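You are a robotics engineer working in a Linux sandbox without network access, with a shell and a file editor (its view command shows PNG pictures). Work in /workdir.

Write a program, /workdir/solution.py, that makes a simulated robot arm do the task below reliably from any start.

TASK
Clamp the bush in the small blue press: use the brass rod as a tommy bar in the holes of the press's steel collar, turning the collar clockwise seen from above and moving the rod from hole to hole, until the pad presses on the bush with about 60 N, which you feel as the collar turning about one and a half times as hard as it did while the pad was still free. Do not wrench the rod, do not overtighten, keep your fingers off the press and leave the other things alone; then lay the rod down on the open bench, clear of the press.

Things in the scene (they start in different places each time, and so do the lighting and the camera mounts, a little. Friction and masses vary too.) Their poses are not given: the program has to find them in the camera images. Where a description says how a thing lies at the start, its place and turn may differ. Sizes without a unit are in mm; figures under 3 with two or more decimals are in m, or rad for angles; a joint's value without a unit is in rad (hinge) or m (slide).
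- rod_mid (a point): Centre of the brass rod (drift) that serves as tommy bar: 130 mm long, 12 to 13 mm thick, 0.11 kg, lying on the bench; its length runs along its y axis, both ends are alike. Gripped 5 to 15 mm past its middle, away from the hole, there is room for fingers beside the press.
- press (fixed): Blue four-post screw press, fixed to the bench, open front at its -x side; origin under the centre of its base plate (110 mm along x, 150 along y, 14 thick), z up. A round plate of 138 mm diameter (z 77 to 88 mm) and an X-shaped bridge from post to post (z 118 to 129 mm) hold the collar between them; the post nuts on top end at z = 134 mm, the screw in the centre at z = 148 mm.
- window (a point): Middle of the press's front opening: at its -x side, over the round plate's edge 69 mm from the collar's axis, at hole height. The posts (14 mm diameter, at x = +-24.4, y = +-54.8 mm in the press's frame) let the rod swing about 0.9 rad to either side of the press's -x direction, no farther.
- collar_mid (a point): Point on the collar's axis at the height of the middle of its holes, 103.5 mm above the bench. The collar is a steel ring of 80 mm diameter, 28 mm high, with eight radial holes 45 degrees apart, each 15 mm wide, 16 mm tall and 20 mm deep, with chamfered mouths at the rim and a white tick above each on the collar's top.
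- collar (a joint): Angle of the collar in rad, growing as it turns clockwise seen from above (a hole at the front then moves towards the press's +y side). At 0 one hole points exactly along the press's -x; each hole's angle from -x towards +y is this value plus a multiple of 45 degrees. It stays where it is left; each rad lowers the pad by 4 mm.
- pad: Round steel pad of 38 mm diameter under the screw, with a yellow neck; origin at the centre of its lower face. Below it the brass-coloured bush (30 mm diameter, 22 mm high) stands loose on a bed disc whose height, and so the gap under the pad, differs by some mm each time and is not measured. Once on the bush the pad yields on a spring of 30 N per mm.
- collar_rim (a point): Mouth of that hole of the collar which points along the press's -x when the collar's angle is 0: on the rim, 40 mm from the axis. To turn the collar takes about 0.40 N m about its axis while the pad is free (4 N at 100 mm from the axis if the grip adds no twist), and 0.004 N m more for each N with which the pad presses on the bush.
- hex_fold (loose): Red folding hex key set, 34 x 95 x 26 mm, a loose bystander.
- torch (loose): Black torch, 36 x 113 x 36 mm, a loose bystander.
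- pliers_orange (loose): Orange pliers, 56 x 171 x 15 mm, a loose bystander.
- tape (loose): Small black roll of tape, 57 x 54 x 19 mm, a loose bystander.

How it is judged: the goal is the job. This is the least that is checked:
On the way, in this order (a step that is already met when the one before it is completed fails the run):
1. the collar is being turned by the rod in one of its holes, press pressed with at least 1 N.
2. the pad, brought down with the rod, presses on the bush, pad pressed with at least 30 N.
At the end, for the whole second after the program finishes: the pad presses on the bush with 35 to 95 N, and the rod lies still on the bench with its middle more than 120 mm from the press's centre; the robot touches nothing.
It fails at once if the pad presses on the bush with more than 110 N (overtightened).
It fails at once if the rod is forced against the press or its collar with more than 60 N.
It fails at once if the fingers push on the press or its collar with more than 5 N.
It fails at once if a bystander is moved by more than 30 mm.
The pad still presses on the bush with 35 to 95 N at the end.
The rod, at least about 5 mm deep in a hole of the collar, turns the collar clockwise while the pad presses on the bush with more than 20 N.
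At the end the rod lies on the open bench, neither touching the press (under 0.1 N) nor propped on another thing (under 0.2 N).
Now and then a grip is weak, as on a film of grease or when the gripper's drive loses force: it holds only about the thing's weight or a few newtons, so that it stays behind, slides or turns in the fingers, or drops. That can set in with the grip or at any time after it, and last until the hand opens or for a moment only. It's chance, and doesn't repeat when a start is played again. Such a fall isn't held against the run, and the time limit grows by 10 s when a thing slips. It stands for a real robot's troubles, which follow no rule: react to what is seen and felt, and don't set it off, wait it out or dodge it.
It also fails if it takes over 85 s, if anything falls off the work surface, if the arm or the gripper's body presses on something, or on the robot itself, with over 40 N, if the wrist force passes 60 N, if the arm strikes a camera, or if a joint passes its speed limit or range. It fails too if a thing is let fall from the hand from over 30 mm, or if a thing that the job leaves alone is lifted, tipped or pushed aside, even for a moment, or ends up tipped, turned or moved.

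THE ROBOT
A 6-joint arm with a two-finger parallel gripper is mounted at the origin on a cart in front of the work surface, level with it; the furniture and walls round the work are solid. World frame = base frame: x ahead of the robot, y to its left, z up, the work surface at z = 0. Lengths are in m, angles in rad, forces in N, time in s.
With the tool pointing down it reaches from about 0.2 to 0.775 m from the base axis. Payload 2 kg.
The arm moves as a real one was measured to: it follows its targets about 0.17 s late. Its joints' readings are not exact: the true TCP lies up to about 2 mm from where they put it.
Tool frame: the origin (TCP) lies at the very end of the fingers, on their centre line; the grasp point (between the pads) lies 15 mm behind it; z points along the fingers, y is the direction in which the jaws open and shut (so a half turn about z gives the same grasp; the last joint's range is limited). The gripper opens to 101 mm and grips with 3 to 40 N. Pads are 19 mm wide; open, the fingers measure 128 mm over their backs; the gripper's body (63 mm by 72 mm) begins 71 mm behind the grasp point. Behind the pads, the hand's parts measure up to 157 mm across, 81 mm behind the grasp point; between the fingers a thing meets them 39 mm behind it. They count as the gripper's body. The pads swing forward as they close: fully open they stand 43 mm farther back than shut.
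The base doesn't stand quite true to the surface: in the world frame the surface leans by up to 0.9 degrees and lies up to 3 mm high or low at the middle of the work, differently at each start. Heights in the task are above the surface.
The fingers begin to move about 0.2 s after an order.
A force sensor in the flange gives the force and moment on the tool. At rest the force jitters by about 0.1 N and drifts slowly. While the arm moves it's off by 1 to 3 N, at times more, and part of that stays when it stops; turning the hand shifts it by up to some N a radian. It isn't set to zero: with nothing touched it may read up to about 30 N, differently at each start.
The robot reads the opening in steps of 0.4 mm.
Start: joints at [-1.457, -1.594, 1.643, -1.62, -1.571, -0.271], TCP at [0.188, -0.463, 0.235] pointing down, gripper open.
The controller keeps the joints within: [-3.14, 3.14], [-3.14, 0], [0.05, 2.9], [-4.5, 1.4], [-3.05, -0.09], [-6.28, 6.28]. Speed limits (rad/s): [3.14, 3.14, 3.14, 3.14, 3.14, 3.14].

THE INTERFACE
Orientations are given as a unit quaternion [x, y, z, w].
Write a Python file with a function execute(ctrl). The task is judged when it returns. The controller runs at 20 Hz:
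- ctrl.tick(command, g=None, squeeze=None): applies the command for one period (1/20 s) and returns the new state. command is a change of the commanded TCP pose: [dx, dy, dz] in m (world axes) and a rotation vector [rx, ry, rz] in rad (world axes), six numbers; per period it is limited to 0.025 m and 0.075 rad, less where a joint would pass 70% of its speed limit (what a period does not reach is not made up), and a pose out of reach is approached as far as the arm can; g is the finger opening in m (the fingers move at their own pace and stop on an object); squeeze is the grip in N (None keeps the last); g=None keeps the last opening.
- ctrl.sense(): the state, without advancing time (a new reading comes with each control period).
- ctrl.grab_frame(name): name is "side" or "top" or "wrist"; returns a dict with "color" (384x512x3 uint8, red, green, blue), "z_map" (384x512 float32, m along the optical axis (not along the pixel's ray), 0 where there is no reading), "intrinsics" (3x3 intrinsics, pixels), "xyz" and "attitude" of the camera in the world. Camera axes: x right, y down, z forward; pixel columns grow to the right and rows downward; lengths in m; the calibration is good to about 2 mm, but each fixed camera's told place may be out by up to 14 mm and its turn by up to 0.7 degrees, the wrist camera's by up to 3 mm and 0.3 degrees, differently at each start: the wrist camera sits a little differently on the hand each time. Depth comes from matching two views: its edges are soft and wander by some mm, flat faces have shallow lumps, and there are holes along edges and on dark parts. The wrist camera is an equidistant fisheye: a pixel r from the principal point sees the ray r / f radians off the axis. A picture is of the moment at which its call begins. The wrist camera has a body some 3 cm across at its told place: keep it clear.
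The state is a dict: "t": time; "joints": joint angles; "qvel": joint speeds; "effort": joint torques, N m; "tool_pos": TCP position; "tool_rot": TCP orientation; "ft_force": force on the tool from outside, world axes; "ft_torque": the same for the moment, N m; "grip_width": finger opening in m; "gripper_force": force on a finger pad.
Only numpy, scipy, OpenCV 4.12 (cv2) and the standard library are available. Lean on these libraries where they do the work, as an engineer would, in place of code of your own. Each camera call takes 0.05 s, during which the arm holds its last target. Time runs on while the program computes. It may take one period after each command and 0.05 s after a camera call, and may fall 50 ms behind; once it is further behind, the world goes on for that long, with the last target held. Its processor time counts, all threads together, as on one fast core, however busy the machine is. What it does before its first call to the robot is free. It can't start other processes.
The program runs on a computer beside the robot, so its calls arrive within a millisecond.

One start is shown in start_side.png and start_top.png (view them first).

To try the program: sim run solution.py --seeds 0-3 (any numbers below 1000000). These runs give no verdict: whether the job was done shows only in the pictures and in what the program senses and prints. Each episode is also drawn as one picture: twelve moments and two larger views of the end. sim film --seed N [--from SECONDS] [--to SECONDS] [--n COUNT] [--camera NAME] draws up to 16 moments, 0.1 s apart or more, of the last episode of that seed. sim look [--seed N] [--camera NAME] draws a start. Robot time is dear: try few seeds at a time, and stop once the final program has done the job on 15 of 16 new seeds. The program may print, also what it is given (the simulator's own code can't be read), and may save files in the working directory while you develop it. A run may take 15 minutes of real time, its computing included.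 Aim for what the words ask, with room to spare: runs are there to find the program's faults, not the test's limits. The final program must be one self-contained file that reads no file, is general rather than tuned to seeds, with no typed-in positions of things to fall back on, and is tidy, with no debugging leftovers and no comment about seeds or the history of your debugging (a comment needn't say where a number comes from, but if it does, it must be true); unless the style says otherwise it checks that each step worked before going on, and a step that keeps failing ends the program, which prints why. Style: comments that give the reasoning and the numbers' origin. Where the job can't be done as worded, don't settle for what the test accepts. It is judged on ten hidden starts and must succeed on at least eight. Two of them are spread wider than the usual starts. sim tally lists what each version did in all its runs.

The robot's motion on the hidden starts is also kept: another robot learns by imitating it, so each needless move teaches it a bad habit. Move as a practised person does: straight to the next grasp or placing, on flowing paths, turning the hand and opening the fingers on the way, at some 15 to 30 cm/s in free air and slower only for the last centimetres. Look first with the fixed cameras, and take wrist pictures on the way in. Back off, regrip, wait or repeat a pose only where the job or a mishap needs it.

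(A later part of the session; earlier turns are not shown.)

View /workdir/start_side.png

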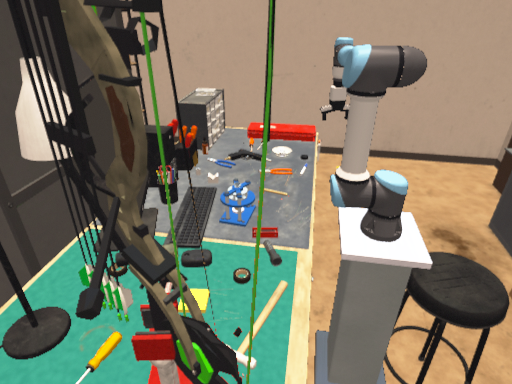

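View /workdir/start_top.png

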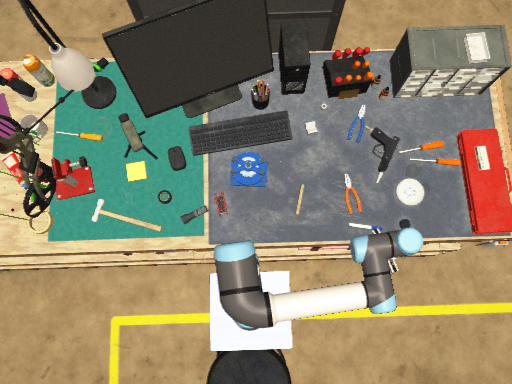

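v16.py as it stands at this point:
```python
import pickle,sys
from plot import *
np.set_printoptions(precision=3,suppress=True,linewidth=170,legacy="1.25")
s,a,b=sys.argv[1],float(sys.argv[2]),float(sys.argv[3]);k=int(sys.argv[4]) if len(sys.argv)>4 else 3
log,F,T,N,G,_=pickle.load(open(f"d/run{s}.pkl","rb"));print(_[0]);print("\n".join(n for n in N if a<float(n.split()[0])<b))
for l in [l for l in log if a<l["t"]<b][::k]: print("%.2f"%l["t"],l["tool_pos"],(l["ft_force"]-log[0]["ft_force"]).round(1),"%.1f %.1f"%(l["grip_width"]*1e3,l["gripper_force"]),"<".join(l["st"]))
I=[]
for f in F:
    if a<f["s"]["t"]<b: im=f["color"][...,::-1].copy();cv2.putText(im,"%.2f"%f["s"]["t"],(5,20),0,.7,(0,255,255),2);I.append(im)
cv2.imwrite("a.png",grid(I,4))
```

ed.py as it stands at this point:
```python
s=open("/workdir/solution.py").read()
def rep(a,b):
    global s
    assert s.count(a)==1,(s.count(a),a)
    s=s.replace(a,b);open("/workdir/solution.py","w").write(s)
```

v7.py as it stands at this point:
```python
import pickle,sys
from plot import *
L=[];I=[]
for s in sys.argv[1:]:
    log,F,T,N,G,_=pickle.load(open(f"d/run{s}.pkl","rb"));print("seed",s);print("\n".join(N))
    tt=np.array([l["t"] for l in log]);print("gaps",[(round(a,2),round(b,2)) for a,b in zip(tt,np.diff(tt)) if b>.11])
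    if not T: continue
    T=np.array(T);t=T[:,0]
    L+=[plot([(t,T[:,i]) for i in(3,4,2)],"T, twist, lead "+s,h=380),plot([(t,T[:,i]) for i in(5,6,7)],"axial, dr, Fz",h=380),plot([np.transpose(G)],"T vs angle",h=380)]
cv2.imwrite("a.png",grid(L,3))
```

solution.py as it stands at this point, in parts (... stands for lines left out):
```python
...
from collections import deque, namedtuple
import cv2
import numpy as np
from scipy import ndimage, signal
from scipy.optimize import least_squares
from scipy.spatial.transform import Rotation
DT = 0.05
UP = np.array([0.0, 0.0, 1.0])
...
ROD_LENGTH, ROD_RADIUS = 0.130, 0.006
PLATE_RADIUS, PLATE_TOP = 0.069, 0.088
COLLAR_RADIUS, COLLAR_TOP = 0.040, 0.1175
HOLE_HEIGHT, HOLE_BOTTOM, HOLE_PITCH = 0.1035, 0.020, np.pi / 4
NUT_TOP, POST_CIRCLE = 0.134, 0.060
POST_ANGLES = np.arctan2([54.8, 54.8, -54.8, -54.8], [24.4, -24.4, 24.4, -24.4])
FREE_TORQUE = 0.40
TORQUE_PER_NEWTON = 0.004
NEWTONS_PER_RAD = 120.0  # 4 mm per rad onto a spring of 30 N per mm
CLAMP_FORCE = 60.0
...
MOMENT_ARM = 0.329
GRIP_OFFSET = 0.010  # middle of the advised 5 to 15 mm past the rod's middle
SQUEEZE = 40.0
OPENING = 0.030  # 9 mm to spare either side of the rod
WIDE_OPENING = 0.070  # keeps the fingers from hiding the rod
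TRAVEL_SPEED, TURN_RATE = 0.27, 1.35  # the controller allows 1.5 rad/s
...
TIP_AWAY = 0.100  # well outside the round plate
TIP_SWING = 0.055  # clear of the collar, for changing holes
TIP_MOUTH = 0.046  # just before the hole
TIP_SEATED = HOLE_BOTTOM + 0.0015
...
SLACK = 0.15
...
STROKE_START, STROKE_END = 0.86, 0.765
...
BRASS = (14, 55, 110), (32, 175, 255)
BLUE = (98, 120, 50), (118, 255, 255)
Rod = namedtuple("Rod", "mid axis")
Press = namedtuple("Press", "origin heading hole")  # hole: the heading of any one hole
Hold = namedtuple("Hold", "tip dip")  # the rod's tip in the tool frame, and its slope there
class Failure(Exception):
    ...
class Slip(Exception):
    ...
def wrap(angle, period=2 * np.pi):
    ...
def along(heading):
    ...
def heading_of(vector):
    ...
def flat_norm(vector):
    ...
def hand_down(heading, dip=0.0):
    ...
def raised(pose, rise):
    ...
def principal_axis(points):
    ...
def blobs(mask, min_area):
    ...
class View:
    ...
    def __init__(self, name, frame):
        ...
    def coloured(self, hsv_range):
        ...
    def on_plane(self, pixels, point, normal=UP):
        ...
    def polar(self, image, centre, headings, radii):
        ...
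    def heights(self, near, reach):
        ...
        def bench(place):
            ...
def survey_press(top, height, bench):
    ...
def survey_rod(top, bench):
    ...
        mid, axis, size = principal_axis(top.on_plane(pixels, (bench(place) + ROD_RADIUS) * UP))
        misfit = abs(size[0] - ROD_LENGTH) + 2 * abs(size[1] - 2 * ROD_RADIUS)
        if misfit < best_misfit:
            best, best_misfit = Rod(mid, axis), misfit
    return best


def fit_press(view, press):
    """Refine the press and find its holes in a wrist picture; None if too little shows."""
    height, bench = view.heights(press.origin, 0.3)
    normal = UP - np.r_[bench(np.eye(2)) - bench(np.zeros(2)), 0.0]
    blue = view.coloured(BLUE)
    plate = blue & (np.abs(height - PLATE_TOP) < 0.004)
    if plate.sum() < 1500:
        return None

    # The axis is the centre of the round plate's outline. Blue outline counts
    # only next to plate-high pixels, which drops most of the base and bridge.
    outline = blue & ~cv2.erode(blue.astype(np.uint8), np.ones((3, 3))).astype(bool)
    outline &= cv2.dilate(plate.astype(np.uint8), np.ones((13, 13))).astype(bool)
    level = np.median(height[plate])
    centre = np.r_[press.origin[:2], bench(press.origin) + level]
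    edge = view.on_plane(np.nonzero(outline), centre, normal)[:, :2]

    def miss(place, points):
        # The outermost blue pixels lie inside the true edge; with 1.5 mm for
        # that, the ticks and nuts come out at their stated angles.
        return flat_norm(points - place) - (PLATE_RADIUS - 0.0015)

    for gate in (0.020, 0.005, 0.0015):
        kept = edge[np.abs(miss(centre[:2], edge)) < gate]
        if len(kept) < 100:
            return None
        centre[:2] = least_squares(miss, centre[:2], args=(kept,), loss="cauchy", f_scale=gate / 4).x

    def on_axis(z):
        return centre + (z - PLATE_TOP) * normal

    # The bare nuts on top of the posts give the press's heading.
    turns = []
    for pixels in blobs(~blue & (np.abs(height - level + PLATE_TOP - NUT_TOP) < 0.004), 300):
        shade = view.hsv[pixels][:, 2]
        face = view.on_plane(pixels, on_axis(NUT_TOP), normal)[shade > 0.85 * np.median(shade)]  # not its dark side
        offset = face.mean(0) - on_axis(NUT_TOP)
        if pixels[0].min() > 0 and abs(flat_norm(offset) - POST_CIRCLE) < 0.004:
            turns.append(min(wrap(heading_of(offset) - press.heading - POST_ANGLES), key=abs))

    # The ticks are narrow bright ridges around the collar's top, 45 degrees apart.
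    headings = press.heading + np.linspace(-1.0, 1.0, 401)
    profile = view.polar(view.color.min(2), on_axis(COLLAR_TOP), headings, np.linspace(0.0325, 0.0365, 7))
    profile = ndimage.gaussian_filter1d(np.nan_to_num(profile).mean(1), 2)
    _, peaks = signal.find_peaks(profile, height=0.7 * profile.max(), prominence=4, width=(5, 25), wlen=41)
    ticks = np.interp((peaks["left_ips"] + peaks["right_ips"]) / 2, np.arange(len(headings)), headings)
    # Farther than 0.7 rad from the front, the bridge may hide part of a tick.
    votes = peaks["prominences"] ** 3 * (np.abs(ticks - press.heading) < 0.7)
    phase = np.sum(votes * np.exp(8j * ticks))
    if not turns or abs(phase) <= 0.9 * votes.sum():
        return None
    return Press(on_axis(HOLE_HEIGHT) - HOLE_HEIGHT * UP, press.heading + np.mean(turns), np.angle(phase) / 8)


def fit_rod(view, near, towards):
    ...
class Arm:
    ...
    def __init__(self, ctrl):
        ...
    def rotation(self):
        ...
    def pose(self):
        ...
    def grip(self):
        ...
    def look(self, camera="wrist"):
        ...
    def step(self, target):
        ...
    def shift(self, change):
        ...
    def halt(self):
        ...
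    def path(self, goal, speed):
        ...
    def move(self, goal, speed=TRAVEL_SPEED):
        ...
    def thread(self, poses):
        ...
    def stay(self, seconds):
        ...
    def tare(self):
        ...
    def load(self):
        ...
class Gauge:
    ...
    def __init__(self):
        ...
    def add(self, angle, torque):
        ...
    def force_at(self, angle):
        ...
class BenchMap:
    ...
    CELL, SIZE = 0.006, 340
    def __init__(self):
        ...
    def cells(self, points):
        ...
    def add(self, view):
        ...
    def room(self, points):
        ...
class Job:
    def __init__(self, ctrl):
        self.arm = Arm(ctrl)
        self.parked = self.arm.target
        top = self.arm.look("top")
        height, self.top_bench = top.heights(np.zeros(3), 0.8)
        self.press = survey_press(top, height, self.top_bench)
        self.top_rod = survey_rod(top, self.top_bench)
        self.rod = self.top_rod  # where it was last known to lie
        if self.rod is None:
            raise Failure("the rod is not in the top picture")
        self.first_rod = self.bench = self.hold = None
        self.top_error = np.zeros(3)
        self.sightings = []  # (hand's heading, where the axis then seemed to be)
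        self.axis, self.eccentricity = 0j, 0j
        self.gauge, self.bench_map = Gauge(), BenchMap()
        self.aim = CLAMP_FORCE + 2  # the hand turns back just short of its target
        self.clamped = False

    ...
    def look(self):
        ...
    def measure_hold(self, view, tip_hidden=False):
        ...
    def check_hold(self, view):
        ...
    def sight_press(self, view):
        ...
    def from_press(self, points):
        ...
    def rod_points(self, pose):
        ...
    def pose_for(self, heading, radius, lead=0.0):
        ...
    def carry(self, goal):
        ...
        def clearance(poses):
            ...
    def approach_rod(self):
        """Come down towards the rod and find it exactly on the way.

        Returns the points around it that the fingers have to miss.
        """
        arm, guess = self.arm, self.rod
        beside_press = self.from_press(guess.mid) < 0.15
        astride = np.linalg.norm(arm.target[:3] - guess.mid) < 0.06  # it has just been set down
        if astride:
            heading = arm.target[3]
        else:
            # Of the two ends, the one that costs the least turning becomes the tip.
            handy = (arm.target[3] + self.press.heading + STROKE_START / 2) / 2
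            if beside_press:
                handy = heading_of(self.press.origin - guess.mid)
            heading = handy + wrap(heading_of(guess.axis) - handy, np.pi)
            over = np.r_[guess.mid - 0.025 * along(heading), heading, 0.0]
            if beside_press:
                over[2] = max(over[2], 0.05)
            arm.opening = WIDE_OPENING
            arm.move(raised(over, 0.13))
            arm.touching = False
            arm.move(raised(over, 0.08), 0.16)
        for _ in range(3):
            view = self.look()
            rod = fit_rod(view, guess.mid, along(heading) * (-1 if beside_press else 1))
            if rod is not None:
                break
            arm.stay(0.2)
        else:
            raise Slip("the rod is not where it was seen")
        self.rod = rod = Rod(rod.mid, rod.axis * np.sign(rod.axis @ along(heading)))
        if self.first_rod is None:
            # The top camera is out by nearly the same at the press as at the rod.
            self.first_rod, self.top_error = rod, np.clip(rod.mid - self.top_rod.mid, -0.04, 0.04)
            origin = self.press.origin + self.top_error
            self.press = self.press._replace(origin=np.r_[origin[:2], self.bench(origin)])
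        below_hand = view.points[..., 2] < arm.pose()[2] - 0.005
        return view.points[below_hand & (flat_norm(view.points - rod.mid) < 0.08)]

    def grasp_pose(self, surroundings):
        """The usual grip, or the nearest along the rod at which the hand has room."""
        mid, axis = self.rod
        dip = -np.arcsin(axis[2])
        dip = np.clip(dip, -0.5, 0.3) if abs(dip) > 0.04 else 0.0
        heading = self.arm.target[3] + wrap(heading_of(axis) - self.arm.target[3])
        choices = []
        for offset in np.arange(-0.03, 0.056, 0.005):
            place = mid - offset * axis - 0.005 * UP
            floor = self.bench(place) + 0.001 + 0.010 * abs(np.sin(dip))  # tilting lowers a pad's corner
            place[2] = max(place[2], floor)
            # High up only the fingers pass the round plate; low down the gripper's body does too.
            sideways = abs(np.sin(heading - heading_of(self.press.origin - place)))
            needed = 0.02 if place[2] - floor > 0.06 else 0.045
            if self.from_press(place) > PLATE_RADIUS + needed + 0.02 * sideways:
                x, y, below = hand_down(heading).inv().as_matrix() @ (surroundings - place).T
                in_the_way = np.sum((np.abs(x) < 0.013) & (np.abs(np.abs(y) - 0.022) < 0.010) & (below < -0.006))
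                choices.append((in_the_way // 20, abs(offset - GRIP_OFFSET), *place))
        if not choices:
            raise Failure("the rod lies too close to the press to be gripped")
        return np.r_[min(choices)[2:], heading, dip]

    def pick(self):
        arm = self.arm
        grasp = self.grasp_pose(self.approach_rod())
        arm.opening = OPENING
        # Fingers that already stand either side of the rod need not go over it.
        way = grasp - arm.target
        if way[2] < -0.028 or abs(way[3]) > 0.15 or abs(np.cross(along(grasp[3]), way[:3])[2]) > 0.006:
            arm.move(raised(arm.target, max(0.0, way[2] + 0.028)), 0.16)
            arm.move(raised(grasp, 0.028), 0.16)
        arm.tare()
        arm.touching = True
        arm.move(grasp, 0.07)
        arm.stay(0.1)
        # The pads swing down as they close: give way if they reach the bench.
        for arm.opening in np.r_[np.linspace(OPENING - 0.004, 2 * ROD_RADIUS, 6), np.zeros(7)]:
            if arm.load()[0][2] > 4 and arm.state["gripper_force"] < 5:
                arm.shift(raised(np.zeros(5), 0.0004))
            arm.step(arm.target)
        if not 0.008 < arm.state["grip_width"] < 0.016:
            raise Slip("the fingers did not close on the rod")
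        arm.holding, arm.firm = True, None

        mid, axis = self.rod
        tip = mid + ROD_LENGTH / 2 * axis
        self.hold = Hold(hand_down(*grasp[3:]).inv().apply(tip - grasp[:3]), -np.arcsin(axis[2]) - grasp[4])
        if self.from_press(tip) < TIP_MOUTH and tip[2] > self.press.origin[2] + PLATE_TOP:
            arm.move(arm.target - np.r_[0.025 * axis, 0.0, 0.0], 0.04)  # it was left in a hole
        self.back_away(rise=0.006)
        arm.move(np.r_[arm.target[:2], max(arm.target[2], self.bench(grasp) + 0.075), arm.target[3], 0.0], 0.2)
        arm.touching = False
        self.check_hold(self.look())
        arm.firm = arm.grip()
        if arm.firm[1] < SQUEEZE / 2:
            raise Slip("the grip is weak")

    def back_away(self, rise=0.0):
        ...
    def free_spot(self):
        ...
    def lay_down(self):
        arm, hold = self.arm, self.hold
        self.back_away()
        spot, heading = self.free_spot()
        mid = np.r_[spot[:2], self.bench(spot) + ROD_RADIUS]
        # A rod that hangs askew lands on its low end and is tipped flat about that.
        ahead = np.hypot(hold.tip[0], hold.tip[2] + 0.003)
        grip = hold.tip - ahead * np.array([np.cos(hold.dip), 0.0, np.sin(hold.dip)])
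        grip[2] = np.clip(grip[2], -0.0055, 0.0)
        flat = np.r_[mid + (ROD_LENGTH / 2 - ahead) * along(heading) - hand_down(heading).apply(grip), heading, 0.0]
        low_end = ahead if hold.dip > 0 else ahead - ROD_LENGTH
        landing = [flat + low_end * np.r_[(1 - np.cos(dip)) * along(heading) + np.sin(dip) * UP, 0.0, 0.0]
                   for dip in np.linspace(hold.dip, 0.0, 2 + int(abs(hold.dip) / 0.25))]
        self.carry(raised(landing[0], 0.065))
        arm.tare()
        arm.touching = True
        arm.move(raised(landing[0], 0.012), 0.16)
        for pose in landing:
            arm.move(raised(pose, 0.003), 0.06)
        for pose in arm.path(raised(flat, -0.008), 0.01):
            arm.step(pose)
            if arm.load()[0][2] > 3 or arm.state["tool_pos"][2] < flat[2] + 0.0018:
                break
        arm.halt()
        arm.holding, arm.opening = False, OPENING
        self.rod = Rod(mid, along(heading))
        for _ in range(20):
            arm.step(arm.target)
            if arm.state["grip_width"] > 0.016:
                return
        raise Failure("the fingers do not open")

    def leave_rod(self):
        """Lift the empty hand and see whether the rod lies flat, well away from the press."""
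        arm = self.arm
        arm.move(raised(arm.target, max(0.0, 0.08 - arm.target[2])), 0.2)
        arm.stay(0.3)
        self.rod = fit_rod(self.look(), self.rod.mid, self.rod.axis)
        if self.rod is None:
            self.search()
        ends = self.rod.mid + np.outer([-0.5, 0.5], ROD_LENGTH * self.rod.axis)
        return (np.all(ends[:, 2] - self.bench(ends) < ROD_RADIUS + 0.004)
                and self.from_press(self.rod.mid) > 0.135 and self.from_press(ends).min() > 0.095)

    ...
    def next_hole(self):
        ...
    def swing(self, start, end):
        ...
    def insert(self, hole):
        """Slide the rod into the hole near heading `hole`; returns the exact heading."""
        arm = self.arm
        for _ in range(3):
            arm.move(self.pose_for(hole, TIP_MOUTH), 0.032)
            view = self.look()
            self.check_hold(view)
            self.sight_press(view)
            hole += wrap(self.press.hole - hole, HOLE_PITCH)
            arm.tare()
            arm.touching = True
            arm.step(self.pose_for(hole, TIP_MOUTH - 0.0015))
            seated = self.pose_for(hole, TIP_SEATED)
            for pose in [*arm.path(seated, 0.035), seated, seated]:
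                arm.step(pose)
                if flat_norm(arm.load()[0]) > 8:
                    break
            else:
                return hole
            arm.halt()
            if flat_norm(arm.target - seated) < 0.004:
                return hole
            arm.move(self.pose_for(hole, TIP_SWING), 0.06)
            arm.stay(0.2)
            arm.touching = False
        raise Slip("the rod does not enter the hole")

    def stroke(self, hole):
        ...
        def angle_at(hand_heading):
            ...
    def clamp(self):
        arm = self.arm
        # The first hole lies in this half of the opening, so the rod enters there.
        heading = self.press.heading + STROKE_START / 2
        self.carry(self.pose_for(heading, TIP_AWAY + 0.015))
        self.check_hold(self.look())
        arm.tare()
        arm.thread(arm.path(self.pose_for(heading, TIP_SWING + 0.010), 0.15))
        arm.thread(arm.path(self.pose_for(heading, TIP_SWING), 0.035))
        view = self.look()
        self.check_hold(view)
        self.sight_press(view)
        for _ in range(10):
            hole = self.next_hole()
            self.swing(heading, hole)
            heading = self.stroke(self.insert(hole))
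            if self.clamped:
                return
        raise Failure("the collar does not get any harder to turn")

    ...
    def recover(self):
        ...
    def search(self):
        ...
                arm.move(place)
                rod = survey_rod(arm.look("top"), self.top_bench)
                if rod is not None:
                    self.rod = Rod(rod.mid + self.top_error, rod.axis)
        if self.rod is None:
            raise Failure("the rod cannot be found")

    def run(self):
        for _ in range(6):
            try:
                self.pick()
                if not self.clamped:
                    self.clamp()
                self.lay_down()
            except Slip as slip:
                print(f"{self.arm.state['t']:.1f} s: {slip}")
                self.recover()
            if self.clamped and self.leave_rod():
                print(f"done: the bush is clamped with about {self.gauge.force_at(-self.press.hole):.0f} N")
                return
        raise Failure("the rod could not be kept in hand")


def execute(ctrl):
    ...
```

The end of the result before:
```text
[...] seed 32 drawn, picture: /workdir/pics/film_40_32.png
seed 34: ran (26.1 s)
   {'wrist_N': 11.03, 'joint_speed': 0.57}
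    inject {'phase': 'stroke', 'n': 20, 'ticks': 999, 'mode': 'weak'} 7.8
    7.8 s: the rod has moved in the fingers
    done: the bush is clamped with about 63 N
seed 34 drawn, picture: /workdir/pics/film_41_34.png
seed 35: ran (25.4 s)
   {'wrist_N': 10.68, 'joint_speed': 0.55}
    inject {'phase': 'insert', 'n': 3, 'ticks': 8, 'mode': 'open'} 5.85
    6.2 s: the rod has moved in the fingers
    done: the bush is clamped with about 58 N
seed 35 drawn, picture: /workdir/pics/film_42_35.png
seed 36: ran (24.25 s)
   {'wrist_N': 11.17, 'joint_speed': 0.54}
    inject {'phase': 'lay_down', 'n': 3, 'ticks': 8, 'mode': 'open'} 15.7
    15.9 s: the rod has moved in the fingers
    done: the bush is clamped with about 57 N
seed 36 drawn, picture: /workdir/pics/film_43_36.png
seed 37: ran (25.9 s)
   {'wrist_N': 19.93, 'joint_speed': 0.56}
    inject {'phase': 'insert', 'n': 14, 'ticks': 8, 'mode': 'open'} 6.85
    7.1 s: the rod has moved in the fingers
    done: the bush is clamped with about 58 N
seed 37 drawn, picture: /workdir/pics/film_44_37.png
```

```bash
cd /workdir; python3 v16.py 37 6.5 13 3; cp a.png c1.png; python3 v16.py 36 15.5 25 6; cp a.png c2.png; python3 v16.py 35 6 11.5 100 ; cp a.png c3.png; python3 v16.py 34 7.5 13.5 5; python3 -c "
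import cv2,numpy as np
cv2.imwrite('a.png',cv2.resize(np.vstack([cv2.imread(n+'.png') for n in ('c1','c2','c3','a')]),None,fx=.8,fy=.8))"
```

View /workdir/a.png

```text
[ 0.514  0.01  -0.004]
11.45 hold (array([76.1, -1. , -3.9]), 0.014) 
11.70 hold (array([76.1, -1. , -4. ]), 0.013) 
12.40 hold (array([76.1, -1.1, -3.9]), 0.014) 
12.40   press d=[-0.   0.5 -0. ] dhead=-0.001 dhole=0.000 hole=0.612 ecc=(-0.9+1.4j)
12.90 hold (array([75.5, -1. , -4. ]), 0.013) 
12.90   press d=[-0.  -0.4 -0. ] dhead=0.002 dhole=0.002 hole=0.612 ecc=(-1+1.5j)
6.55 [ 0.414 -0.07   0.093] [ 4.8 -6.6 -1.1] 10.9 34.8 insert<clamp
6.70 [ 0.418 -0.069  0.093] [ 4.8 -7.  -1.3] 10.9 34.8 insert<clamp
6.85 [ 0.422 -0.067  0.093] [ 4.9 -6.1 -1. ] 10.9 34.8 insert<clamp
7.00 [ 0.426 -0.065  0.093] [ 5.  -6.6 -1. ] 10.9 34.8 insert<clamp
7.15 [ 0.43  -0.062  0.094] [ 5.2 -5.7 -0.1] 13.5 0.0 move<recover
7.30 [ 0.429 -0.063  0.094] [ 5.1 -6.4  0.1] 13.5 0.0 move<recover
7.45 [ 0.425 -0.065  0.094] [ 5.5 -6.2  0.1] 13.5 0.0 move<recover
7.60 [ 0.421 -0.069  0.094] [ 4.7 -6.8  0.1] 0.0 0.0 move<search<recover
7.75 [ 0.421 -0.069  0.096] [ 5.  -6.4 -0.8] -0.0 0.0 move<search<recover
7.90 [ 0.422 -0.068  0.107] [ 5.3 -5.9 -0.4] 17.6 0.0 move<search<recover
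8.05 [ 0.419 -0.071  0.128] [ 6.1 -6.2 -0.2] 36.8 0.0 move<search<recover
8.20 [ 0.412 -0.077  0.152] [ 4.7 -6.4  0. ] 55.9 0.0 stay<search<recover
8.35 [ 0.405 -0.083  0.174] [ 4.7 -6.5 -0.1] 70.1 0.0 stay<search<recover
8.55 [ 0.4   -0.087  0.188] [ 5.2 -6.5 -0.4] 70.1 0.0 move<approach_rod<pick
8.70 [ 0.398 -0.089  0.188] [ 5.4 -6.   0.1] 70.1 0.0 move<approach_rod<pick
8.85 [ 0.393 -0.094  0.179] [ 4.9 -6.5  0.2] 70.1 0.0 move<approach_rod<pick
9.05 [ 0.388 -0.099  0.156] [ 5.5 -6.  -0.2] 70.1 0.0 move<pick
9.20 [ 0.388 -0.099  0.14 ] [ 5.1 -6.5  0.4] 70.1 0.0 move<pick
9.35 [ 0.389 -0.098  0.12 ] [ 4.8 -6.6 -0.5] 52.1 0.0 move<pick
9.50 [ 0.391 -0.096  0.098] [ 4.6 -5.9  0. ] 33.4 0.0 move<pick
9.65 [ 0.394 -0.094  0.076] [ 4.8 -6.3 -0.4] 30.0 0.0 move<pick
9.80 [ 0.396 -0.092  0.053] [ 4.6 -6.6  0.4] 30.0 0.0 move<pick
9.95 [ 0.398 -0.09   0.034] [ 5.7 -6.3 -0.3] 30.0 0.0 move<pick
10.10 [ 0.399 -0.089  0.019] [ 5.4 -6.   0.2] 30.0 0.0 move<pick
10.25 [ 0.399 -0.089  0.008] [ 5.7 -6.2  0.1] 30.0 0.0 pick
10.40 [ 0.399 -0.089  0.001] [ 5.6 -6.2  0.1] 30.0 0.0 pick
10.55 [ 0.399 -0.089 -0.001] [ 5.3 -6.6 -0.2] 20.6 0.0 pick
10.70 [ 0.399 -0.089 -0.001] [ 4.1 -6.4  5.4] 12.8 9.2 pick
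10.85 [ 0.399 -0.089 -0.001] [ 2.9 -5.8 11.8] 11.2 34.1 pick
11.00 [ 0.399 -0.089 -0.001] [ 5.6 -6.6 -1.1] 10.9 34.7 move<back_away<pick
11.15 [ 0.398 -0.09   0.001] [ 5.8 -6.1 -0.9] 10.9 34.7 move<pick
11.30 [ 0.393 -0.093  0.007] [ 5.7 -5.7 -1.7] 10.9 34.7 move<pick
11.45 [ 0.39  -0.097  0.022] [ 4.5 -7.5 -1.6] 10.9 34.7 move<pick
11.65 [ 0.387 -0.098  0.05 ] [ 5.4 -6.9 -2.1] 10.9 34.7 move<carry<clamp
11.85 [ 0.374 -0.094  0.076] [ 5.1 -6.5 -0.8] 10.9 34.7 thread<clamp
12.00 [ 0.363 -0.087  0.088] [ 4.  -6.5 -0.8] 10.9 34.7 thread<clamp
12.15 [ 0.366 -0.078  0.094] [ 3.5 -6.8 -0.9] 10.9 34.7 thread<clamp
12.30 [ 0.379 -0.068  0.095] [ 3.6 -6.4 -1.4] 10.9 34.7 thread<clamp
12.50 [ 0.392 -0.06   0.095] [ 4.2 -6.2 -1. ] 10.9 34.7 thread<swing<clamp
12.65 [ 0.397 -0.06   0.095] [ 3.3 -5.8 -1.8] 10.9 34.7 move<insert<clamp
12.80 [ 0.405 -0.066  0.095] [ 3.8 -6.5 -1.8] 10.9 34.7 move<insert<clamp
[ 0.556 -0.049 -0.001]
15.55   press d=[ 1.  -0.2 -0.2] dhead=-0.002 dhole=0.006 hole=0.341 ecc=(0.2+0.9j)
15.55 hold (array([72.7,  1.1, -4.7]), 0.0) rear
20.55 hold (array([73.3,  0.7, -3.8]), 0.01) 
15.55 [0.474 0.021 0.098] [-0.3 -1.8 -1.6] 10.9 35.2 move<stroke<clamp
15.90 [0.453 0.034 0.098] [ 1.5  0.6 -1.5] 10.9 35.1 move<back_away<lay_down
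16.20 [0.445 0.041 0.098] [ 1.6  0.3 -0. ] 13.5 0.0 move<back_away<recover
16.50 [0.434 0.05  0.098] [ 0.7  0.9 -0.7] 0.0 0.0 move<search<recover
16.80 [0.435 0.049 0.118] [ 1.4  0.4 -0.9] 24.0 0.0 move<search<recover
17.10 [0.422 0.059 0.166] [ 0.8  0.2 -0.1] 62.2 0.0 stay<search<recover
17.45 [0.413 0.066 0.189] [ 1.2  0.7 -0.4] 70.1 0.0 stay<leave_rod
17.80 [0.414 0.065 0.19 ] [ 1.3  1.3 -0.1] 70.1 0.0 move<approach_rod<pick
18.10 [0.427 0.049 0.181] [ 1.2  0.2 -0.2] 70.1 0.0 move<approach_rod<pick
18.45 [0.435 0.039 0.146] [ 0.7  0.1 -0.1] 70.1 0.0 move<pick
18.75 [0.437 0.035 0.104] [-0.1 -0.1 -0.3] 39.8 0.0 move<pick
19.05 [0.441 0.028 0.06 ] [ 1.   0.2 -0.9] 30.0 0.0 move<pick
19.35 [0.442 0.026 0.031] [ 0.1  0.2 -1.1] 30.0 0.0 stay<pick
19.65 [0.442 0.026 0.019] [-0.2  0.5 -1.1] 23.2 0.0 pick
19.95 [0.442 0.026 0.018] [-0.3  0.4  5.2] 10.9 35.8 pick
20.25 [0.442 0.026 0.02 ] [ 0.3  0.7 -1.7] 10.9 35.0 move<back_away<pick
20.55 [0.433 0.032 0.034] [ 0.6  0.9 -2.6] 10.9 34.9 move<pick
20.90 [0.423 0.029 0.068] [ 1.4  1.  -0.2] 10.9 35.0 move<carry<lay_down
21.20 [ 0.38  -0.     0.064] [-0.8  0.2 -1.6] 10.9 34.9 move<lay_down
21.50 [ 0.366 -0.009  0.029] [ 0.5  0.3 -1.1] 10.9 34.9 move<lay_down
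21.80 [ 0.366 -0.009  0.007] [ 0.5 -0.  -0.9] 10.9 34.9 lay_down
22.10 [ 0.366 -0.009  0.003] [ 0.5  0.4 -0.7] 10.9 35.0 lay_down
22.40 [ 0.366 -0.009  0.007] [ 0.8  0.7 -1. ] 30.0 0.0 move<leave_rod
22.70 [ 0.366 -0.009  0.046] [ 0.2  0.2 -0.5] 30.0 0.0 stay<leave_rod
[ 0.512 -0.077 -0.002]
6.05 hold (array([74. , -0.2, -4.9]), -0.002) 
6.05   press d=[ 0.5 -0.7  0.1] dhead=-0.002 dhole=-0.005 hole=0.770 ecc=(-1.4+0.4j)
10.15 hold (array([74.5, -0.1, -4.4]), 0.004) 
10.60 hold (array([74.4, -0.2, -4.5]), 0.003) 
11.30 hold (array([74.5, -0.2, -4.5]), 0.004) 
11.30   press d=[-0.3  0.9 -0.1] dhead=-0.001 dhole=-0.001 hole=0.770 ecc=(-1.7+0.7j)
6.05 [ 0.429 -0.178  0.097] [ 2.1  3.6 -1. ] 10.9 34.8 move<insert<clamp
11.30 [ 0.392 -0.159  0.097] [ 2.7  4.  -1. ] 10.9 34.8 thread<clamp
[ 0.476  0.135 -0.002]
9.15 hold (array([74.8, -2.6, -2.5]), 0.023) 
12.60 hold (array([75.5, -1.4, -3.5]), 0.013) 
13.25 hold (array([75. , -1.4, -3.7]), 0.012) 
7.55 [0.381 0.135 0.098] [-1.6 -6.7  0.1] 10.5 35.0 stroke<clamp
7.80 [0.383 0.152 0.098] [-2.1 -6.4 -0.4] 10.5 35.0 stroke<clamp
8.05 [0.384 0.158 0.098] [ 1.5 -1.7 -1.2] 12.8 2.7 move<recover
8.30 [0.376 0.158 0.098] [ 1.4 -0.2 -1.3] 12.8 2.8 move<recover
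8.55 [0.365 0.16  0.098] [ 1.2 -0.5 -1.3] 12.8 2.8 move<back_away<recover
8.80 [0.35  0.164 0.098] [ 1.3  0.1 -1.2] 12.8 2.8 move<back_away<recover
9.05 [0.327 0.169 0.098] [ 0.6 -0.4 -1.1] 12.8 2.8 stay<recover
9.35 [0.317 0.171 0.098] [ 1.   0.4 -1.1] 12.8 2.8 move<carry<lay_down<recover
9.60 [0.313 0.148 0.095] [0.7 0.2 0.3] 12.8 2.8 move<carry<lay_down<recover
9.85 [0.309 0.092 0.086] [ 0.5 -0.2 -1.2] 12.8 2.8 move<carry<lay_down<recover
10.10 [0.326 0.034 0.076] [ 1.5 -0.  -0.8] 12.8 2.8 move<lay_down<recover
10.35 [ 0.344 -0.003  0.055] [ 0.8 -0.7 -0.2] 12.8 2.8 move<lay_down<recover
10.60 [ 0.346 -0.008  0.023] [ 1.3 -0.4 -1.1] 12.8 2.8 move<lay_down<recover
10.85 [ 0.346 -0.008  0.007] [ 0.8 -0.4 -1.3] 12.8 2.8 lay_down<recover
11.10 [ 0.346 -0.008  0.002] [ 0.7 -0.1 -0.4] 10.1 42.5 lay_down<recover
11.35 [ 0.346 -0.008  0.003] [ 0.7 -0.3  0.1] 21.4 0.0 lay_down<recover
11.65 [ 0.346 -0.008  0.002] [ 0.6 -0.9  0. ] 30.0 0.0 pick
11.90 [ 0.346 -0.007  0.   ] [ 1.  -0.5 -0.2] 20.6 0.0 pick
12.15 [ 0.347 -0.007  0.001] [-0.2 -0.   9. ] 10.9 34.4 pick
12.40 [ 0.346 -0.007  0.003] [ 1.3 -0.8 -1.9] 10.9 34.9 move<pick
12.70 [ 0.347 -0.007  0.04 ] [ 0.8  0.3 -0.2] 10.9 34.9 move<carry<clamp
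12.95 [ 0.343 -0.002  0.069] [ 1.6 -0.3 -1.1] 10.9 34.9 move<carry<clamp
13.20 [0.33  0.015 0.085] [ 1.5 -0.3 -1.4] 10.9 34.9 move<carry<clamp
```

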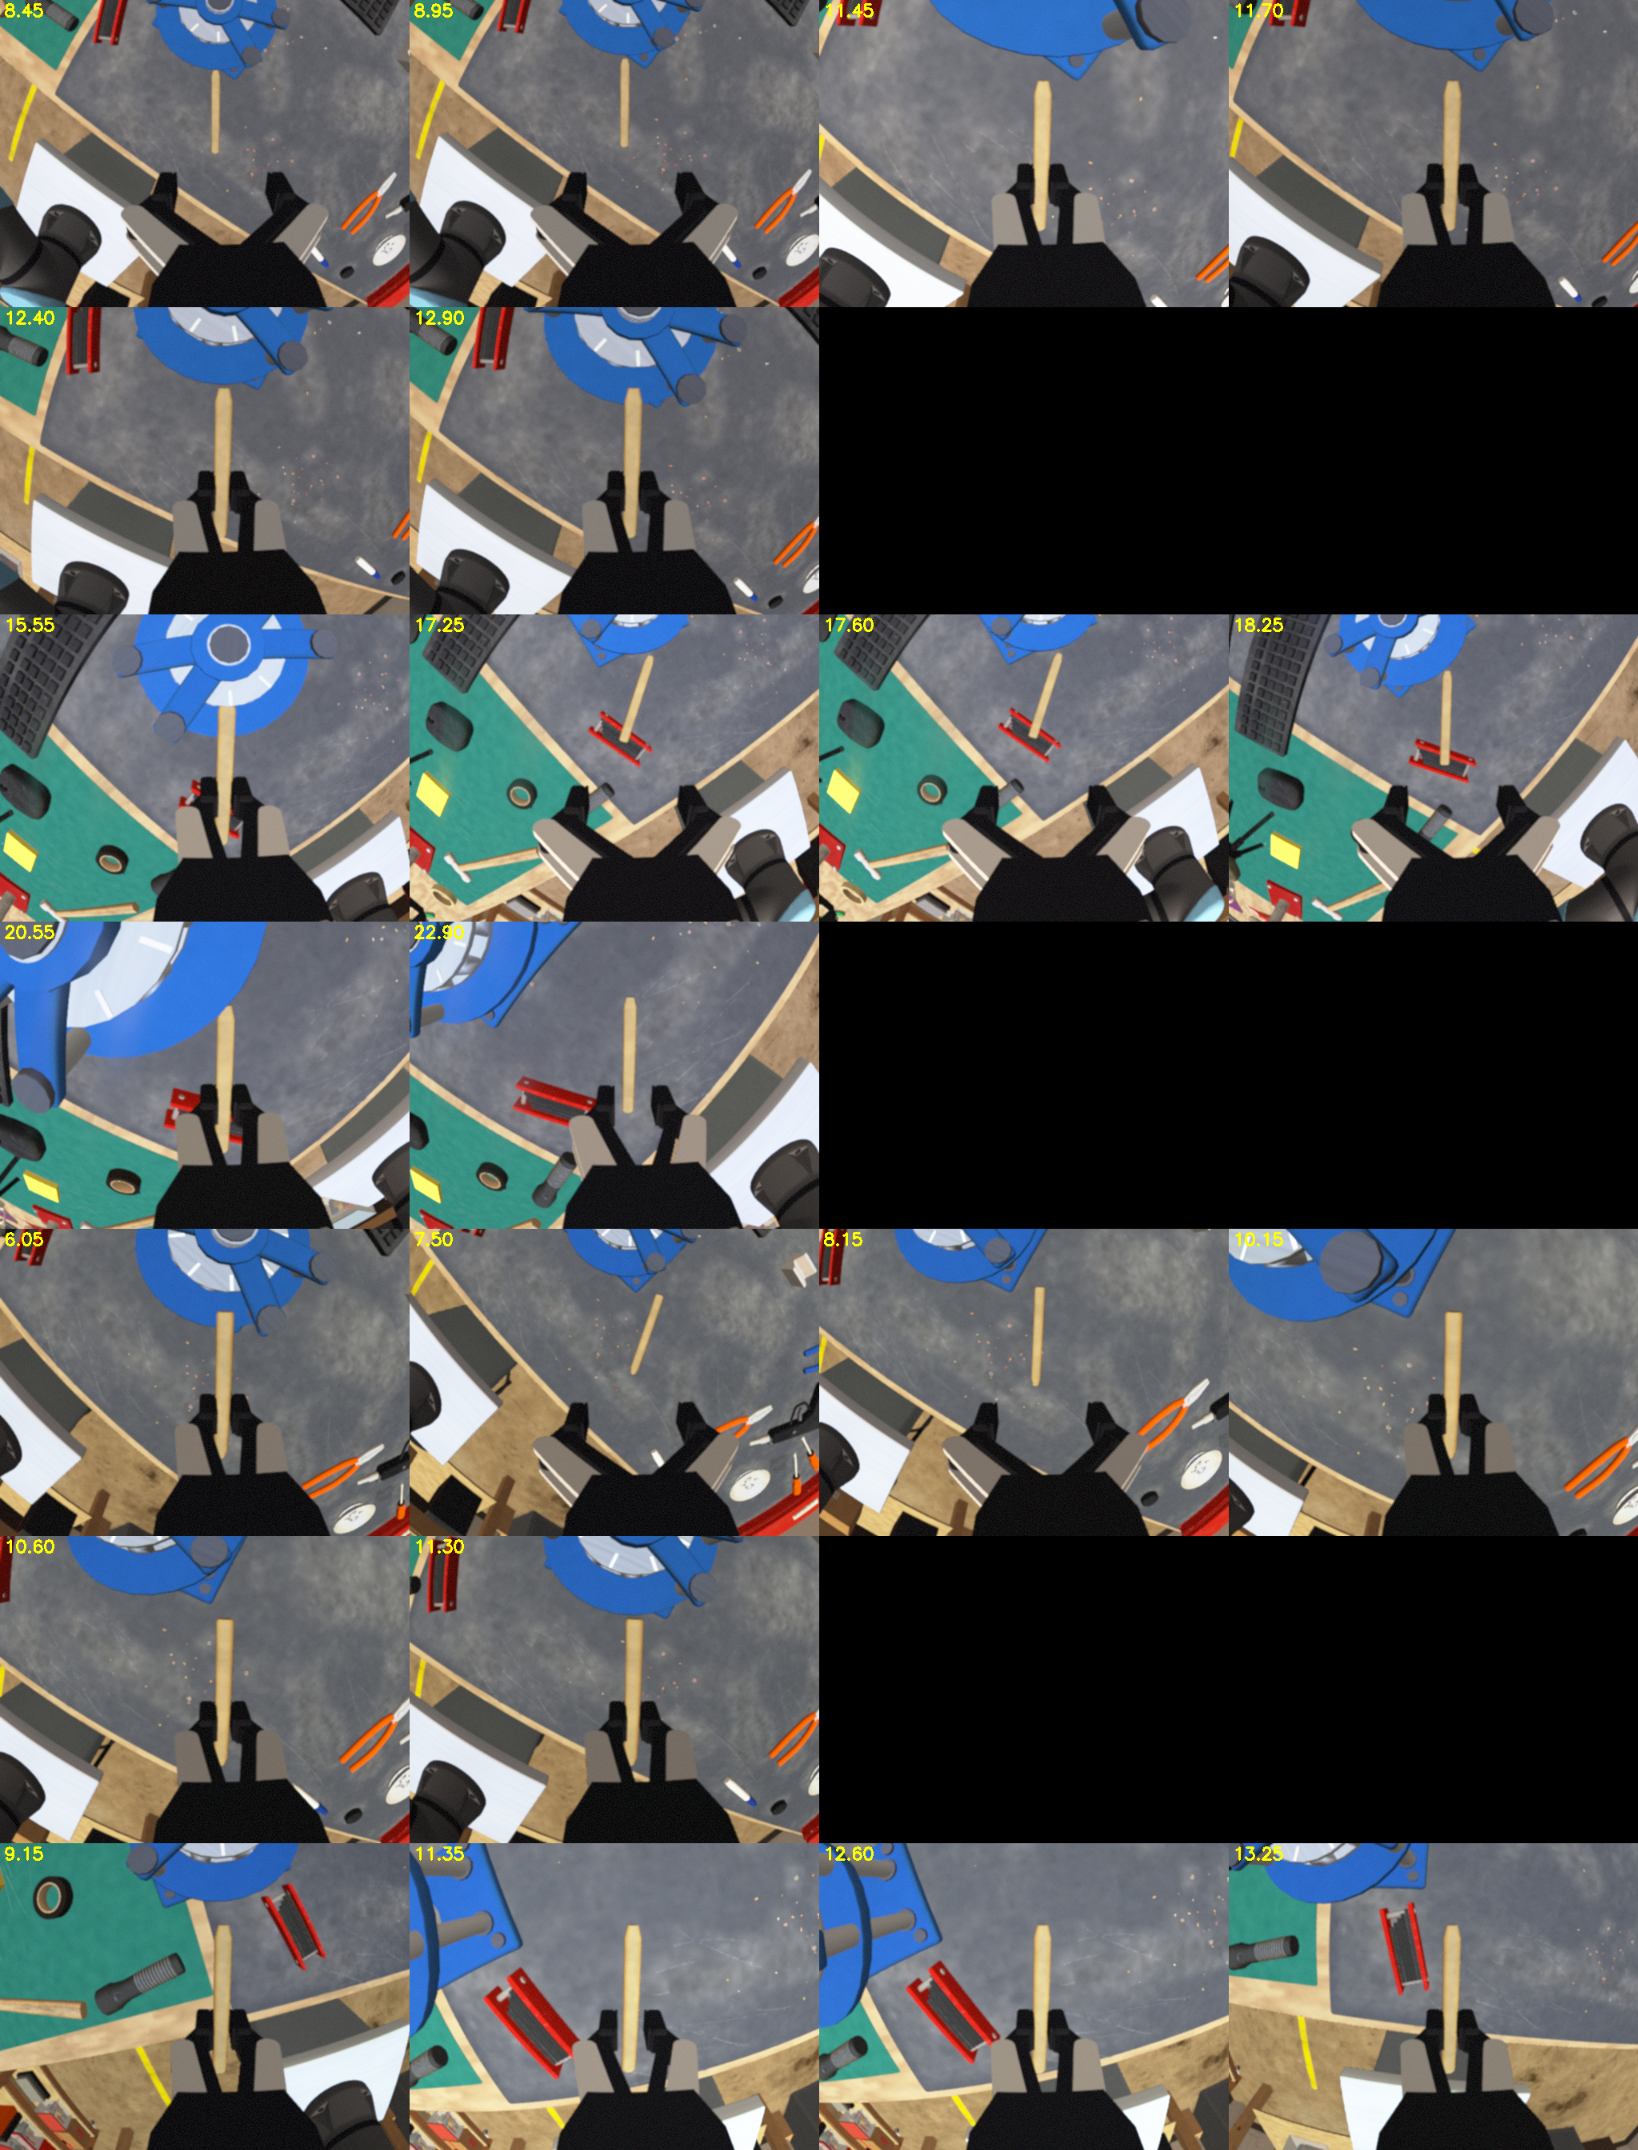

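```bash
cd /workdir; python3 - <<'E'
import ed
from ed import rep
def between(a,b): s=ed.s;i=s.index(a);return s[i:s.index(b,i)]
rep('''        dip = -np.arcsin(axis[2])
        dip = np.clip(dip, -0.5, 0.3) if abs(dip) > 0.04 else 0.0
''','''        # The hand leans back to match a rod left hanging in a hole. Lower
        # down it stays upright, which keeps the camera above the press.
        dip = np.clip(-np.arcsin(axis[2]), -0.5, 0.0) if mid[2] - self.bench(mid) > 0.07 else 0.0
''')
rep('''        arm.touching = True
        arm.move(raised(landing[0], 0.012), 0.16)
''','''        arm.touching = True
        arm.move(raised(landing[0], 0.012), 0.16)
        arm.firm = None
''')
rep(between("def fit_press","    def on_axis"),'''def fit_plate(view, near):
    """Centre and normal of the round plate's top in a wrist picture; None if too little shows."""
    height, bench = view.heights(near, 0.3)
    normal = UP - np.r_[bench(np.eye(2)) - bench(np.zeros(2)), 0.0]
    blue = view.coloured(BLUE)
    plate = blue & (np.abs(height - PLATE_TOP) < 0.004)
    if plate.sum() < 1500:
        return None

    # Blue outline counts only next to plate-high pixels, which drops most of the base and bridge.
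    outline = blue & ~cv2.erode(blue.astype(np.uint8), np.ones((3, 3))).astype(bool)
    outline &= cv2.dilate(plate.astype(np.uint8), np.ones((13, 13))).astype(bool)
    centre = np.r_[near[:2], bench(near) + np.median(height[plate])]
    edge = view.on_plane(np.nonzero(outline), centre, normal)[:, :2]

    def miss(place, points):
        # The outermost blue pixels lie inside the true edge; with 1.5 mm for
        # that, the ticks and nuts come out at their stated angles.
        return flat_norm(points - place) - (PLATE_RADIUS - 0.0015)

    for gate in (0.045, 0.015, 0.005, 0.0015):
        kept = edge[np.abs(miss(centre[:2], edge)) < gate]
        if len(kept) < 100:
            return None
        centre[:2] = least_squares(miss, centre[:2], args=(kept,), loss="cauchy", f_scale=gate / 4).x
    return centre, normal


def fit_press(view, press):
    """Refine the press and find its holes in a wrist picture; None if too little shows."""
    plate = fit_plate(view, press.origin)
    if plate is None:
        return None
    centre, normal = plate

''')
rep('''    for pixels in blobs(~blue & (np.abs(height - level + PLATE_TOP - NUT_TOP) < 0.004), 300):
''','''    nut_high = np.abs((view.points - on_axis(NUT_TOP)) @ normal) < 0.004
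    for pixels in blobs(nut_high & ~view.coloured(BLUE), 300):
''')
rep('''        self.check_hold(self.look())
        arm.tare()
''','''        view = self.look()
        self.check_hold(view)
        # Seen at a slant the plate is placed only roughly, but that exposes a gross error.
        plate = None if self.sightings else fit_plate(view, self.press.origin)
        if plate is not None and self.from_press(plate[0]) > 0.012:
            self.press = self.press._replace(origin=plate[0] - PLATE_TOP * UP)
            arm.move(self.pose_for(heading, TIP_AWAY))
        arm.tare()
''')
rep('''        if self.rod is None:
            raise Failure("the rod is not in the top picture")
''','')
rep('''            self.first_rod, self.top_error = rod, np.clip(rod.mid - self.top_rod.mid, -0.04, 0.04)
''','''            self.first_rod = rod
            self.top_error = np.clip(rod.mid - (self.top_rod or rod).mid, -0.04, 0.04)
''')
rep('''    def run(self):
''','''    def run(self):
        if self.rod is None:
            # Under the arm or on bare wood, the rod shows only to the wrist camera.
            between = (self.arm.target[:3] + self.press.origin) / 2
            self.arm.move(np.r_[between[:2], self.arm.target[2], self.press.heading, 0.0])
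            self.search()
''')
E
cat > v19.py <<'E'
import pickle,sys,glob
from solution import *
np.set_printoptions(precision=1,suppress=True,linewidth=190,legacy="1.25")
rng=np.random.default_rng(0)
def tint(f,g): return dict(f,color=np.clip(f["color"]*np.array(g),0,255).astype(np.uint8))
G=[(1,1,1),(.7,.7,.7),(1.06,1.06,1.06),(1,.92,.8),(.82,.92,1)]
for s in [0,1,2,3]+list(range(10,22))+[30,32,34,35,36,37]:
    log,F,T,N,_,P=pickle.load(open(f"d/run{s}.pkl","rb"));P=Press(*P);a=[];b=[];c=[]
    for g in G:
        top=View("top",tint(F[0],g));h,be=top.heights(np.zeros(3),.8);p=survey_press(top,h,be);r=survey_rod(top,be)
        w=r and fit_rod(View("wrist",tint(F[1],g)),r.mid,Rotation.from_quat(F[1]["s"]["tool_rot"]).apply([1,0,0]))
        a.append(flat_norm(p.origin+w.mid-r.mid-P.origin)*1e3 if w else np.nan)
        v=View("wrist",tint(F[5],g));q=fit_press(v,P);b.append(q.hole*100 if q else np.nan)
    v=View("wrist",F[3])
    for d in (0,.03,.03,.03):
        q=fit_plate(v,P.origin+d*along(rng.uniform(0,6.3)));c.append(flat_norm(q[0]-P.origin)*1e3 if q else np.nan)
    print(s,"top err",np.array(a),"head %.2f"%(p.heading-P.heading),"hole",np.array(b),"standoff",np.array(c))
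E
python3 v19.py; sed -i 's/^        H=LOC.*//; s/^        tk=.*/        tk=LOC["ticks"]/; s/^        if s in "02".*//' v13.py; python3 v13.py 34 35 37 | awk '{print $1,$NF}' | xargs;  python3 v7.py 35 | grep press
```

```text
0 top err [1.5 1.3 1.5 2.1 2. ] head -0.11 hole [29.2 29.2 29.2 29.3 29.2] standoff [4.7 4.7 4.7 4.7]
1 top err [4.3 5.4 4.3 4.9 4.7] head 0.04 hole [19.8 19.8 19.8 19.9 19.8] standoff [5.4 5.4 5.4 5.4]
2 top err [5.4 6.2 5.1 4.3 5.1] head -0.10 hole [15.8 15.8 15.8 16.  15.6] standoff [4.5 4.5 4.5 4.5]
3 top err [7.9 9.3 7.9 7.4 nan] head -0.03 hole [-24.9 -24.9 -24.8 -24.8 -25. ] standoff [3. 3. 3. 3.]
10 top err [8.1 3.8 8.9 9.3 3.6] head -0.08 hole [-31.7 -31.7 -31.7 -31.5 -31.7] standoff [5.3 5.3 5.3 5.3]
11 top err [6.9 6.7 6.9 6.9 4.3] head -0.01 hole [8.1 8.1 8.1 8.1 7.9] standoff [4.8 4.8 4.8 4.8]
12 top err [2.7 0.5 2.1 1.3 nan] head -0.09 hole [-16.9 -16.9 -16.9 -17.  -17.1] standoff [2.6 2.6 2.6 2.6]
13 top err [7.  7.5 7.  6.8 nan] head -0.04 hole [-33.5 -33.5 -33.4 -33.4 -33.8] standoff [2.5 2.5 2.5 2.5]
14 top err [7.3 8.7 7.3 7.  6.1] head 0.10 hole [29.4 29.4 29.4 29.6 29.3] standoff [3.8 3.8 3.8 3.8]
15 top err [3.1 8.6 3.  3.1 nan] head -0.08 hole [26.1 26.1 26.1 26.2 25.8] standoff [7.1 7.1 7.1 7.1]
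16 top err [4.8 4.4 4.4 3.3 nan] head 0.04 hole [-37.4 -37.4 -37.3 -37.4 -37.6] standoff [4.3 4.3 4.3 4.3]
17 top err [4.2 3.4 3.9 3.4 2.5] head 0.08 hole [-37.3 -37.4 -37.4 -37.4 -37.5] standoff [1.5 1.5 1.5 1.5]
18 top err [5.1 6.  5.  5.5 4.8] head -0.00 hole [25.2 25.1 25.2 25.4 25. ] standoff [3.9 3.9 3.9 3.9]
19 top err [5.7 6.7 5.7 5.6 nan] head -0.11 hole [21.6 21.7 21.6 21.7 21.5] standoff [4.8 4.8 4.8 4.8]
20 top err [4.3 4.5 3.8 3.6 6.1] head -0.08 hole [-38.7 -38.8 -38.7 -38.6 -39. ] standoff [4.1 4.1 4.1 4.1]
21 top err [5.  5.3 5.  5.2 nan] head 0.01 hole [-29.4 -29.4 -29.4 -29.3 -29.5] standoff [3. 3. 3. 3.]
30 top err [5.7 5.7 5.5 5.8 nan] head -0.16 hole [-38.5 -38.6 -38.8 -38.5 -38.2] standoff [4.2 4.2 4.2 4.2]
32 top err [2.7 2.5 2.7 2.3 nan] head -0.14 hole [35.8 35.8 35.7 35.9 35.4] standoff [3.6 3.6 3.6 3.6]
34 top err [4.2 2.  4.2 4.  nan] head 0.01 hole [32.1 32.  32.  32.1 31.6] standoff [2.5 nan 2.5 2.5]
35 top err [10.1 11.8 10.1  9.7  nan] head 0.09 hole [14.  14.  14.  14.1 14. ] standoff [nan nan nan nan]
36 top err [6.3 5.6 6.4 5.6 nan] head -0.06 hole [-29.  -29.1 -29.1 -29.1 -29.2] standoff [2.6 2.6 2.6 2.6]
37 top err [3.3 3.1 3.3 3.3 nan] head -0.08 hole [-8.6 -8.5 -8.6 -8.6 -8.5] standoff [2.6 2.6 2.6 2.6]
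34 34 5.45 31.9 5.95 32.5 9.15 32.4 13.95 18.4 14.45 19.0 18.2 5.2 19.75 5.2 22.05 5.6 35 35 5.5 8.8 6.05 9.6 7.5 8.0 8.15 14.1 10.15 30.9 11.3 7.8 11.95 8.6 15.95 5.5 17.5 5.0 21.35 18.8 37 37 5.9 16.8 6.45 17.1 8.45 15.6 8.95 16.5 12.4 16.8 12.9 17.2 16.75 5.7 18.3 4.8 21.75 32.8
5.50   press d=[ 6.6  3.5 -0.9] dhead=-0.094 dhole=0.000 hole=0.774 ecc=0.2j
6.05   press d=[ 0.5 -0.7  0.1] dhead=-0.002 dhole=-0.005 hole=0.770 ecc=(-1.4+0.4j)
11.30   press d=[-0.3  0.9 -0.1] dhead=-0.001 dhole=-0.001 hole=0.770 ecc=(-1.7+0.7j)
11.95   press d=[ 0.3 -0.9  0.1] dhead=0.002 dhole=0.002 hole=0.770 ecc=(-2+0.8j)
15.95   press d=[ 1.8  2.9 -0.2] dhead=0.003 dhole=-0.018 hole=0.836 ecc=(-1.9+1.6j)
17.50   press d=[-1.8 -3.2  0.2] dhead=-0.003 dhole=-0.005 hole=0.834 ecc=(-1.9+1.6j)
21.35   press d=[ 1.3  3.  -0.2] dhead=-0.000 dhole=0.008 hole=0.295 ecc=(-1.9+1.6j)
```

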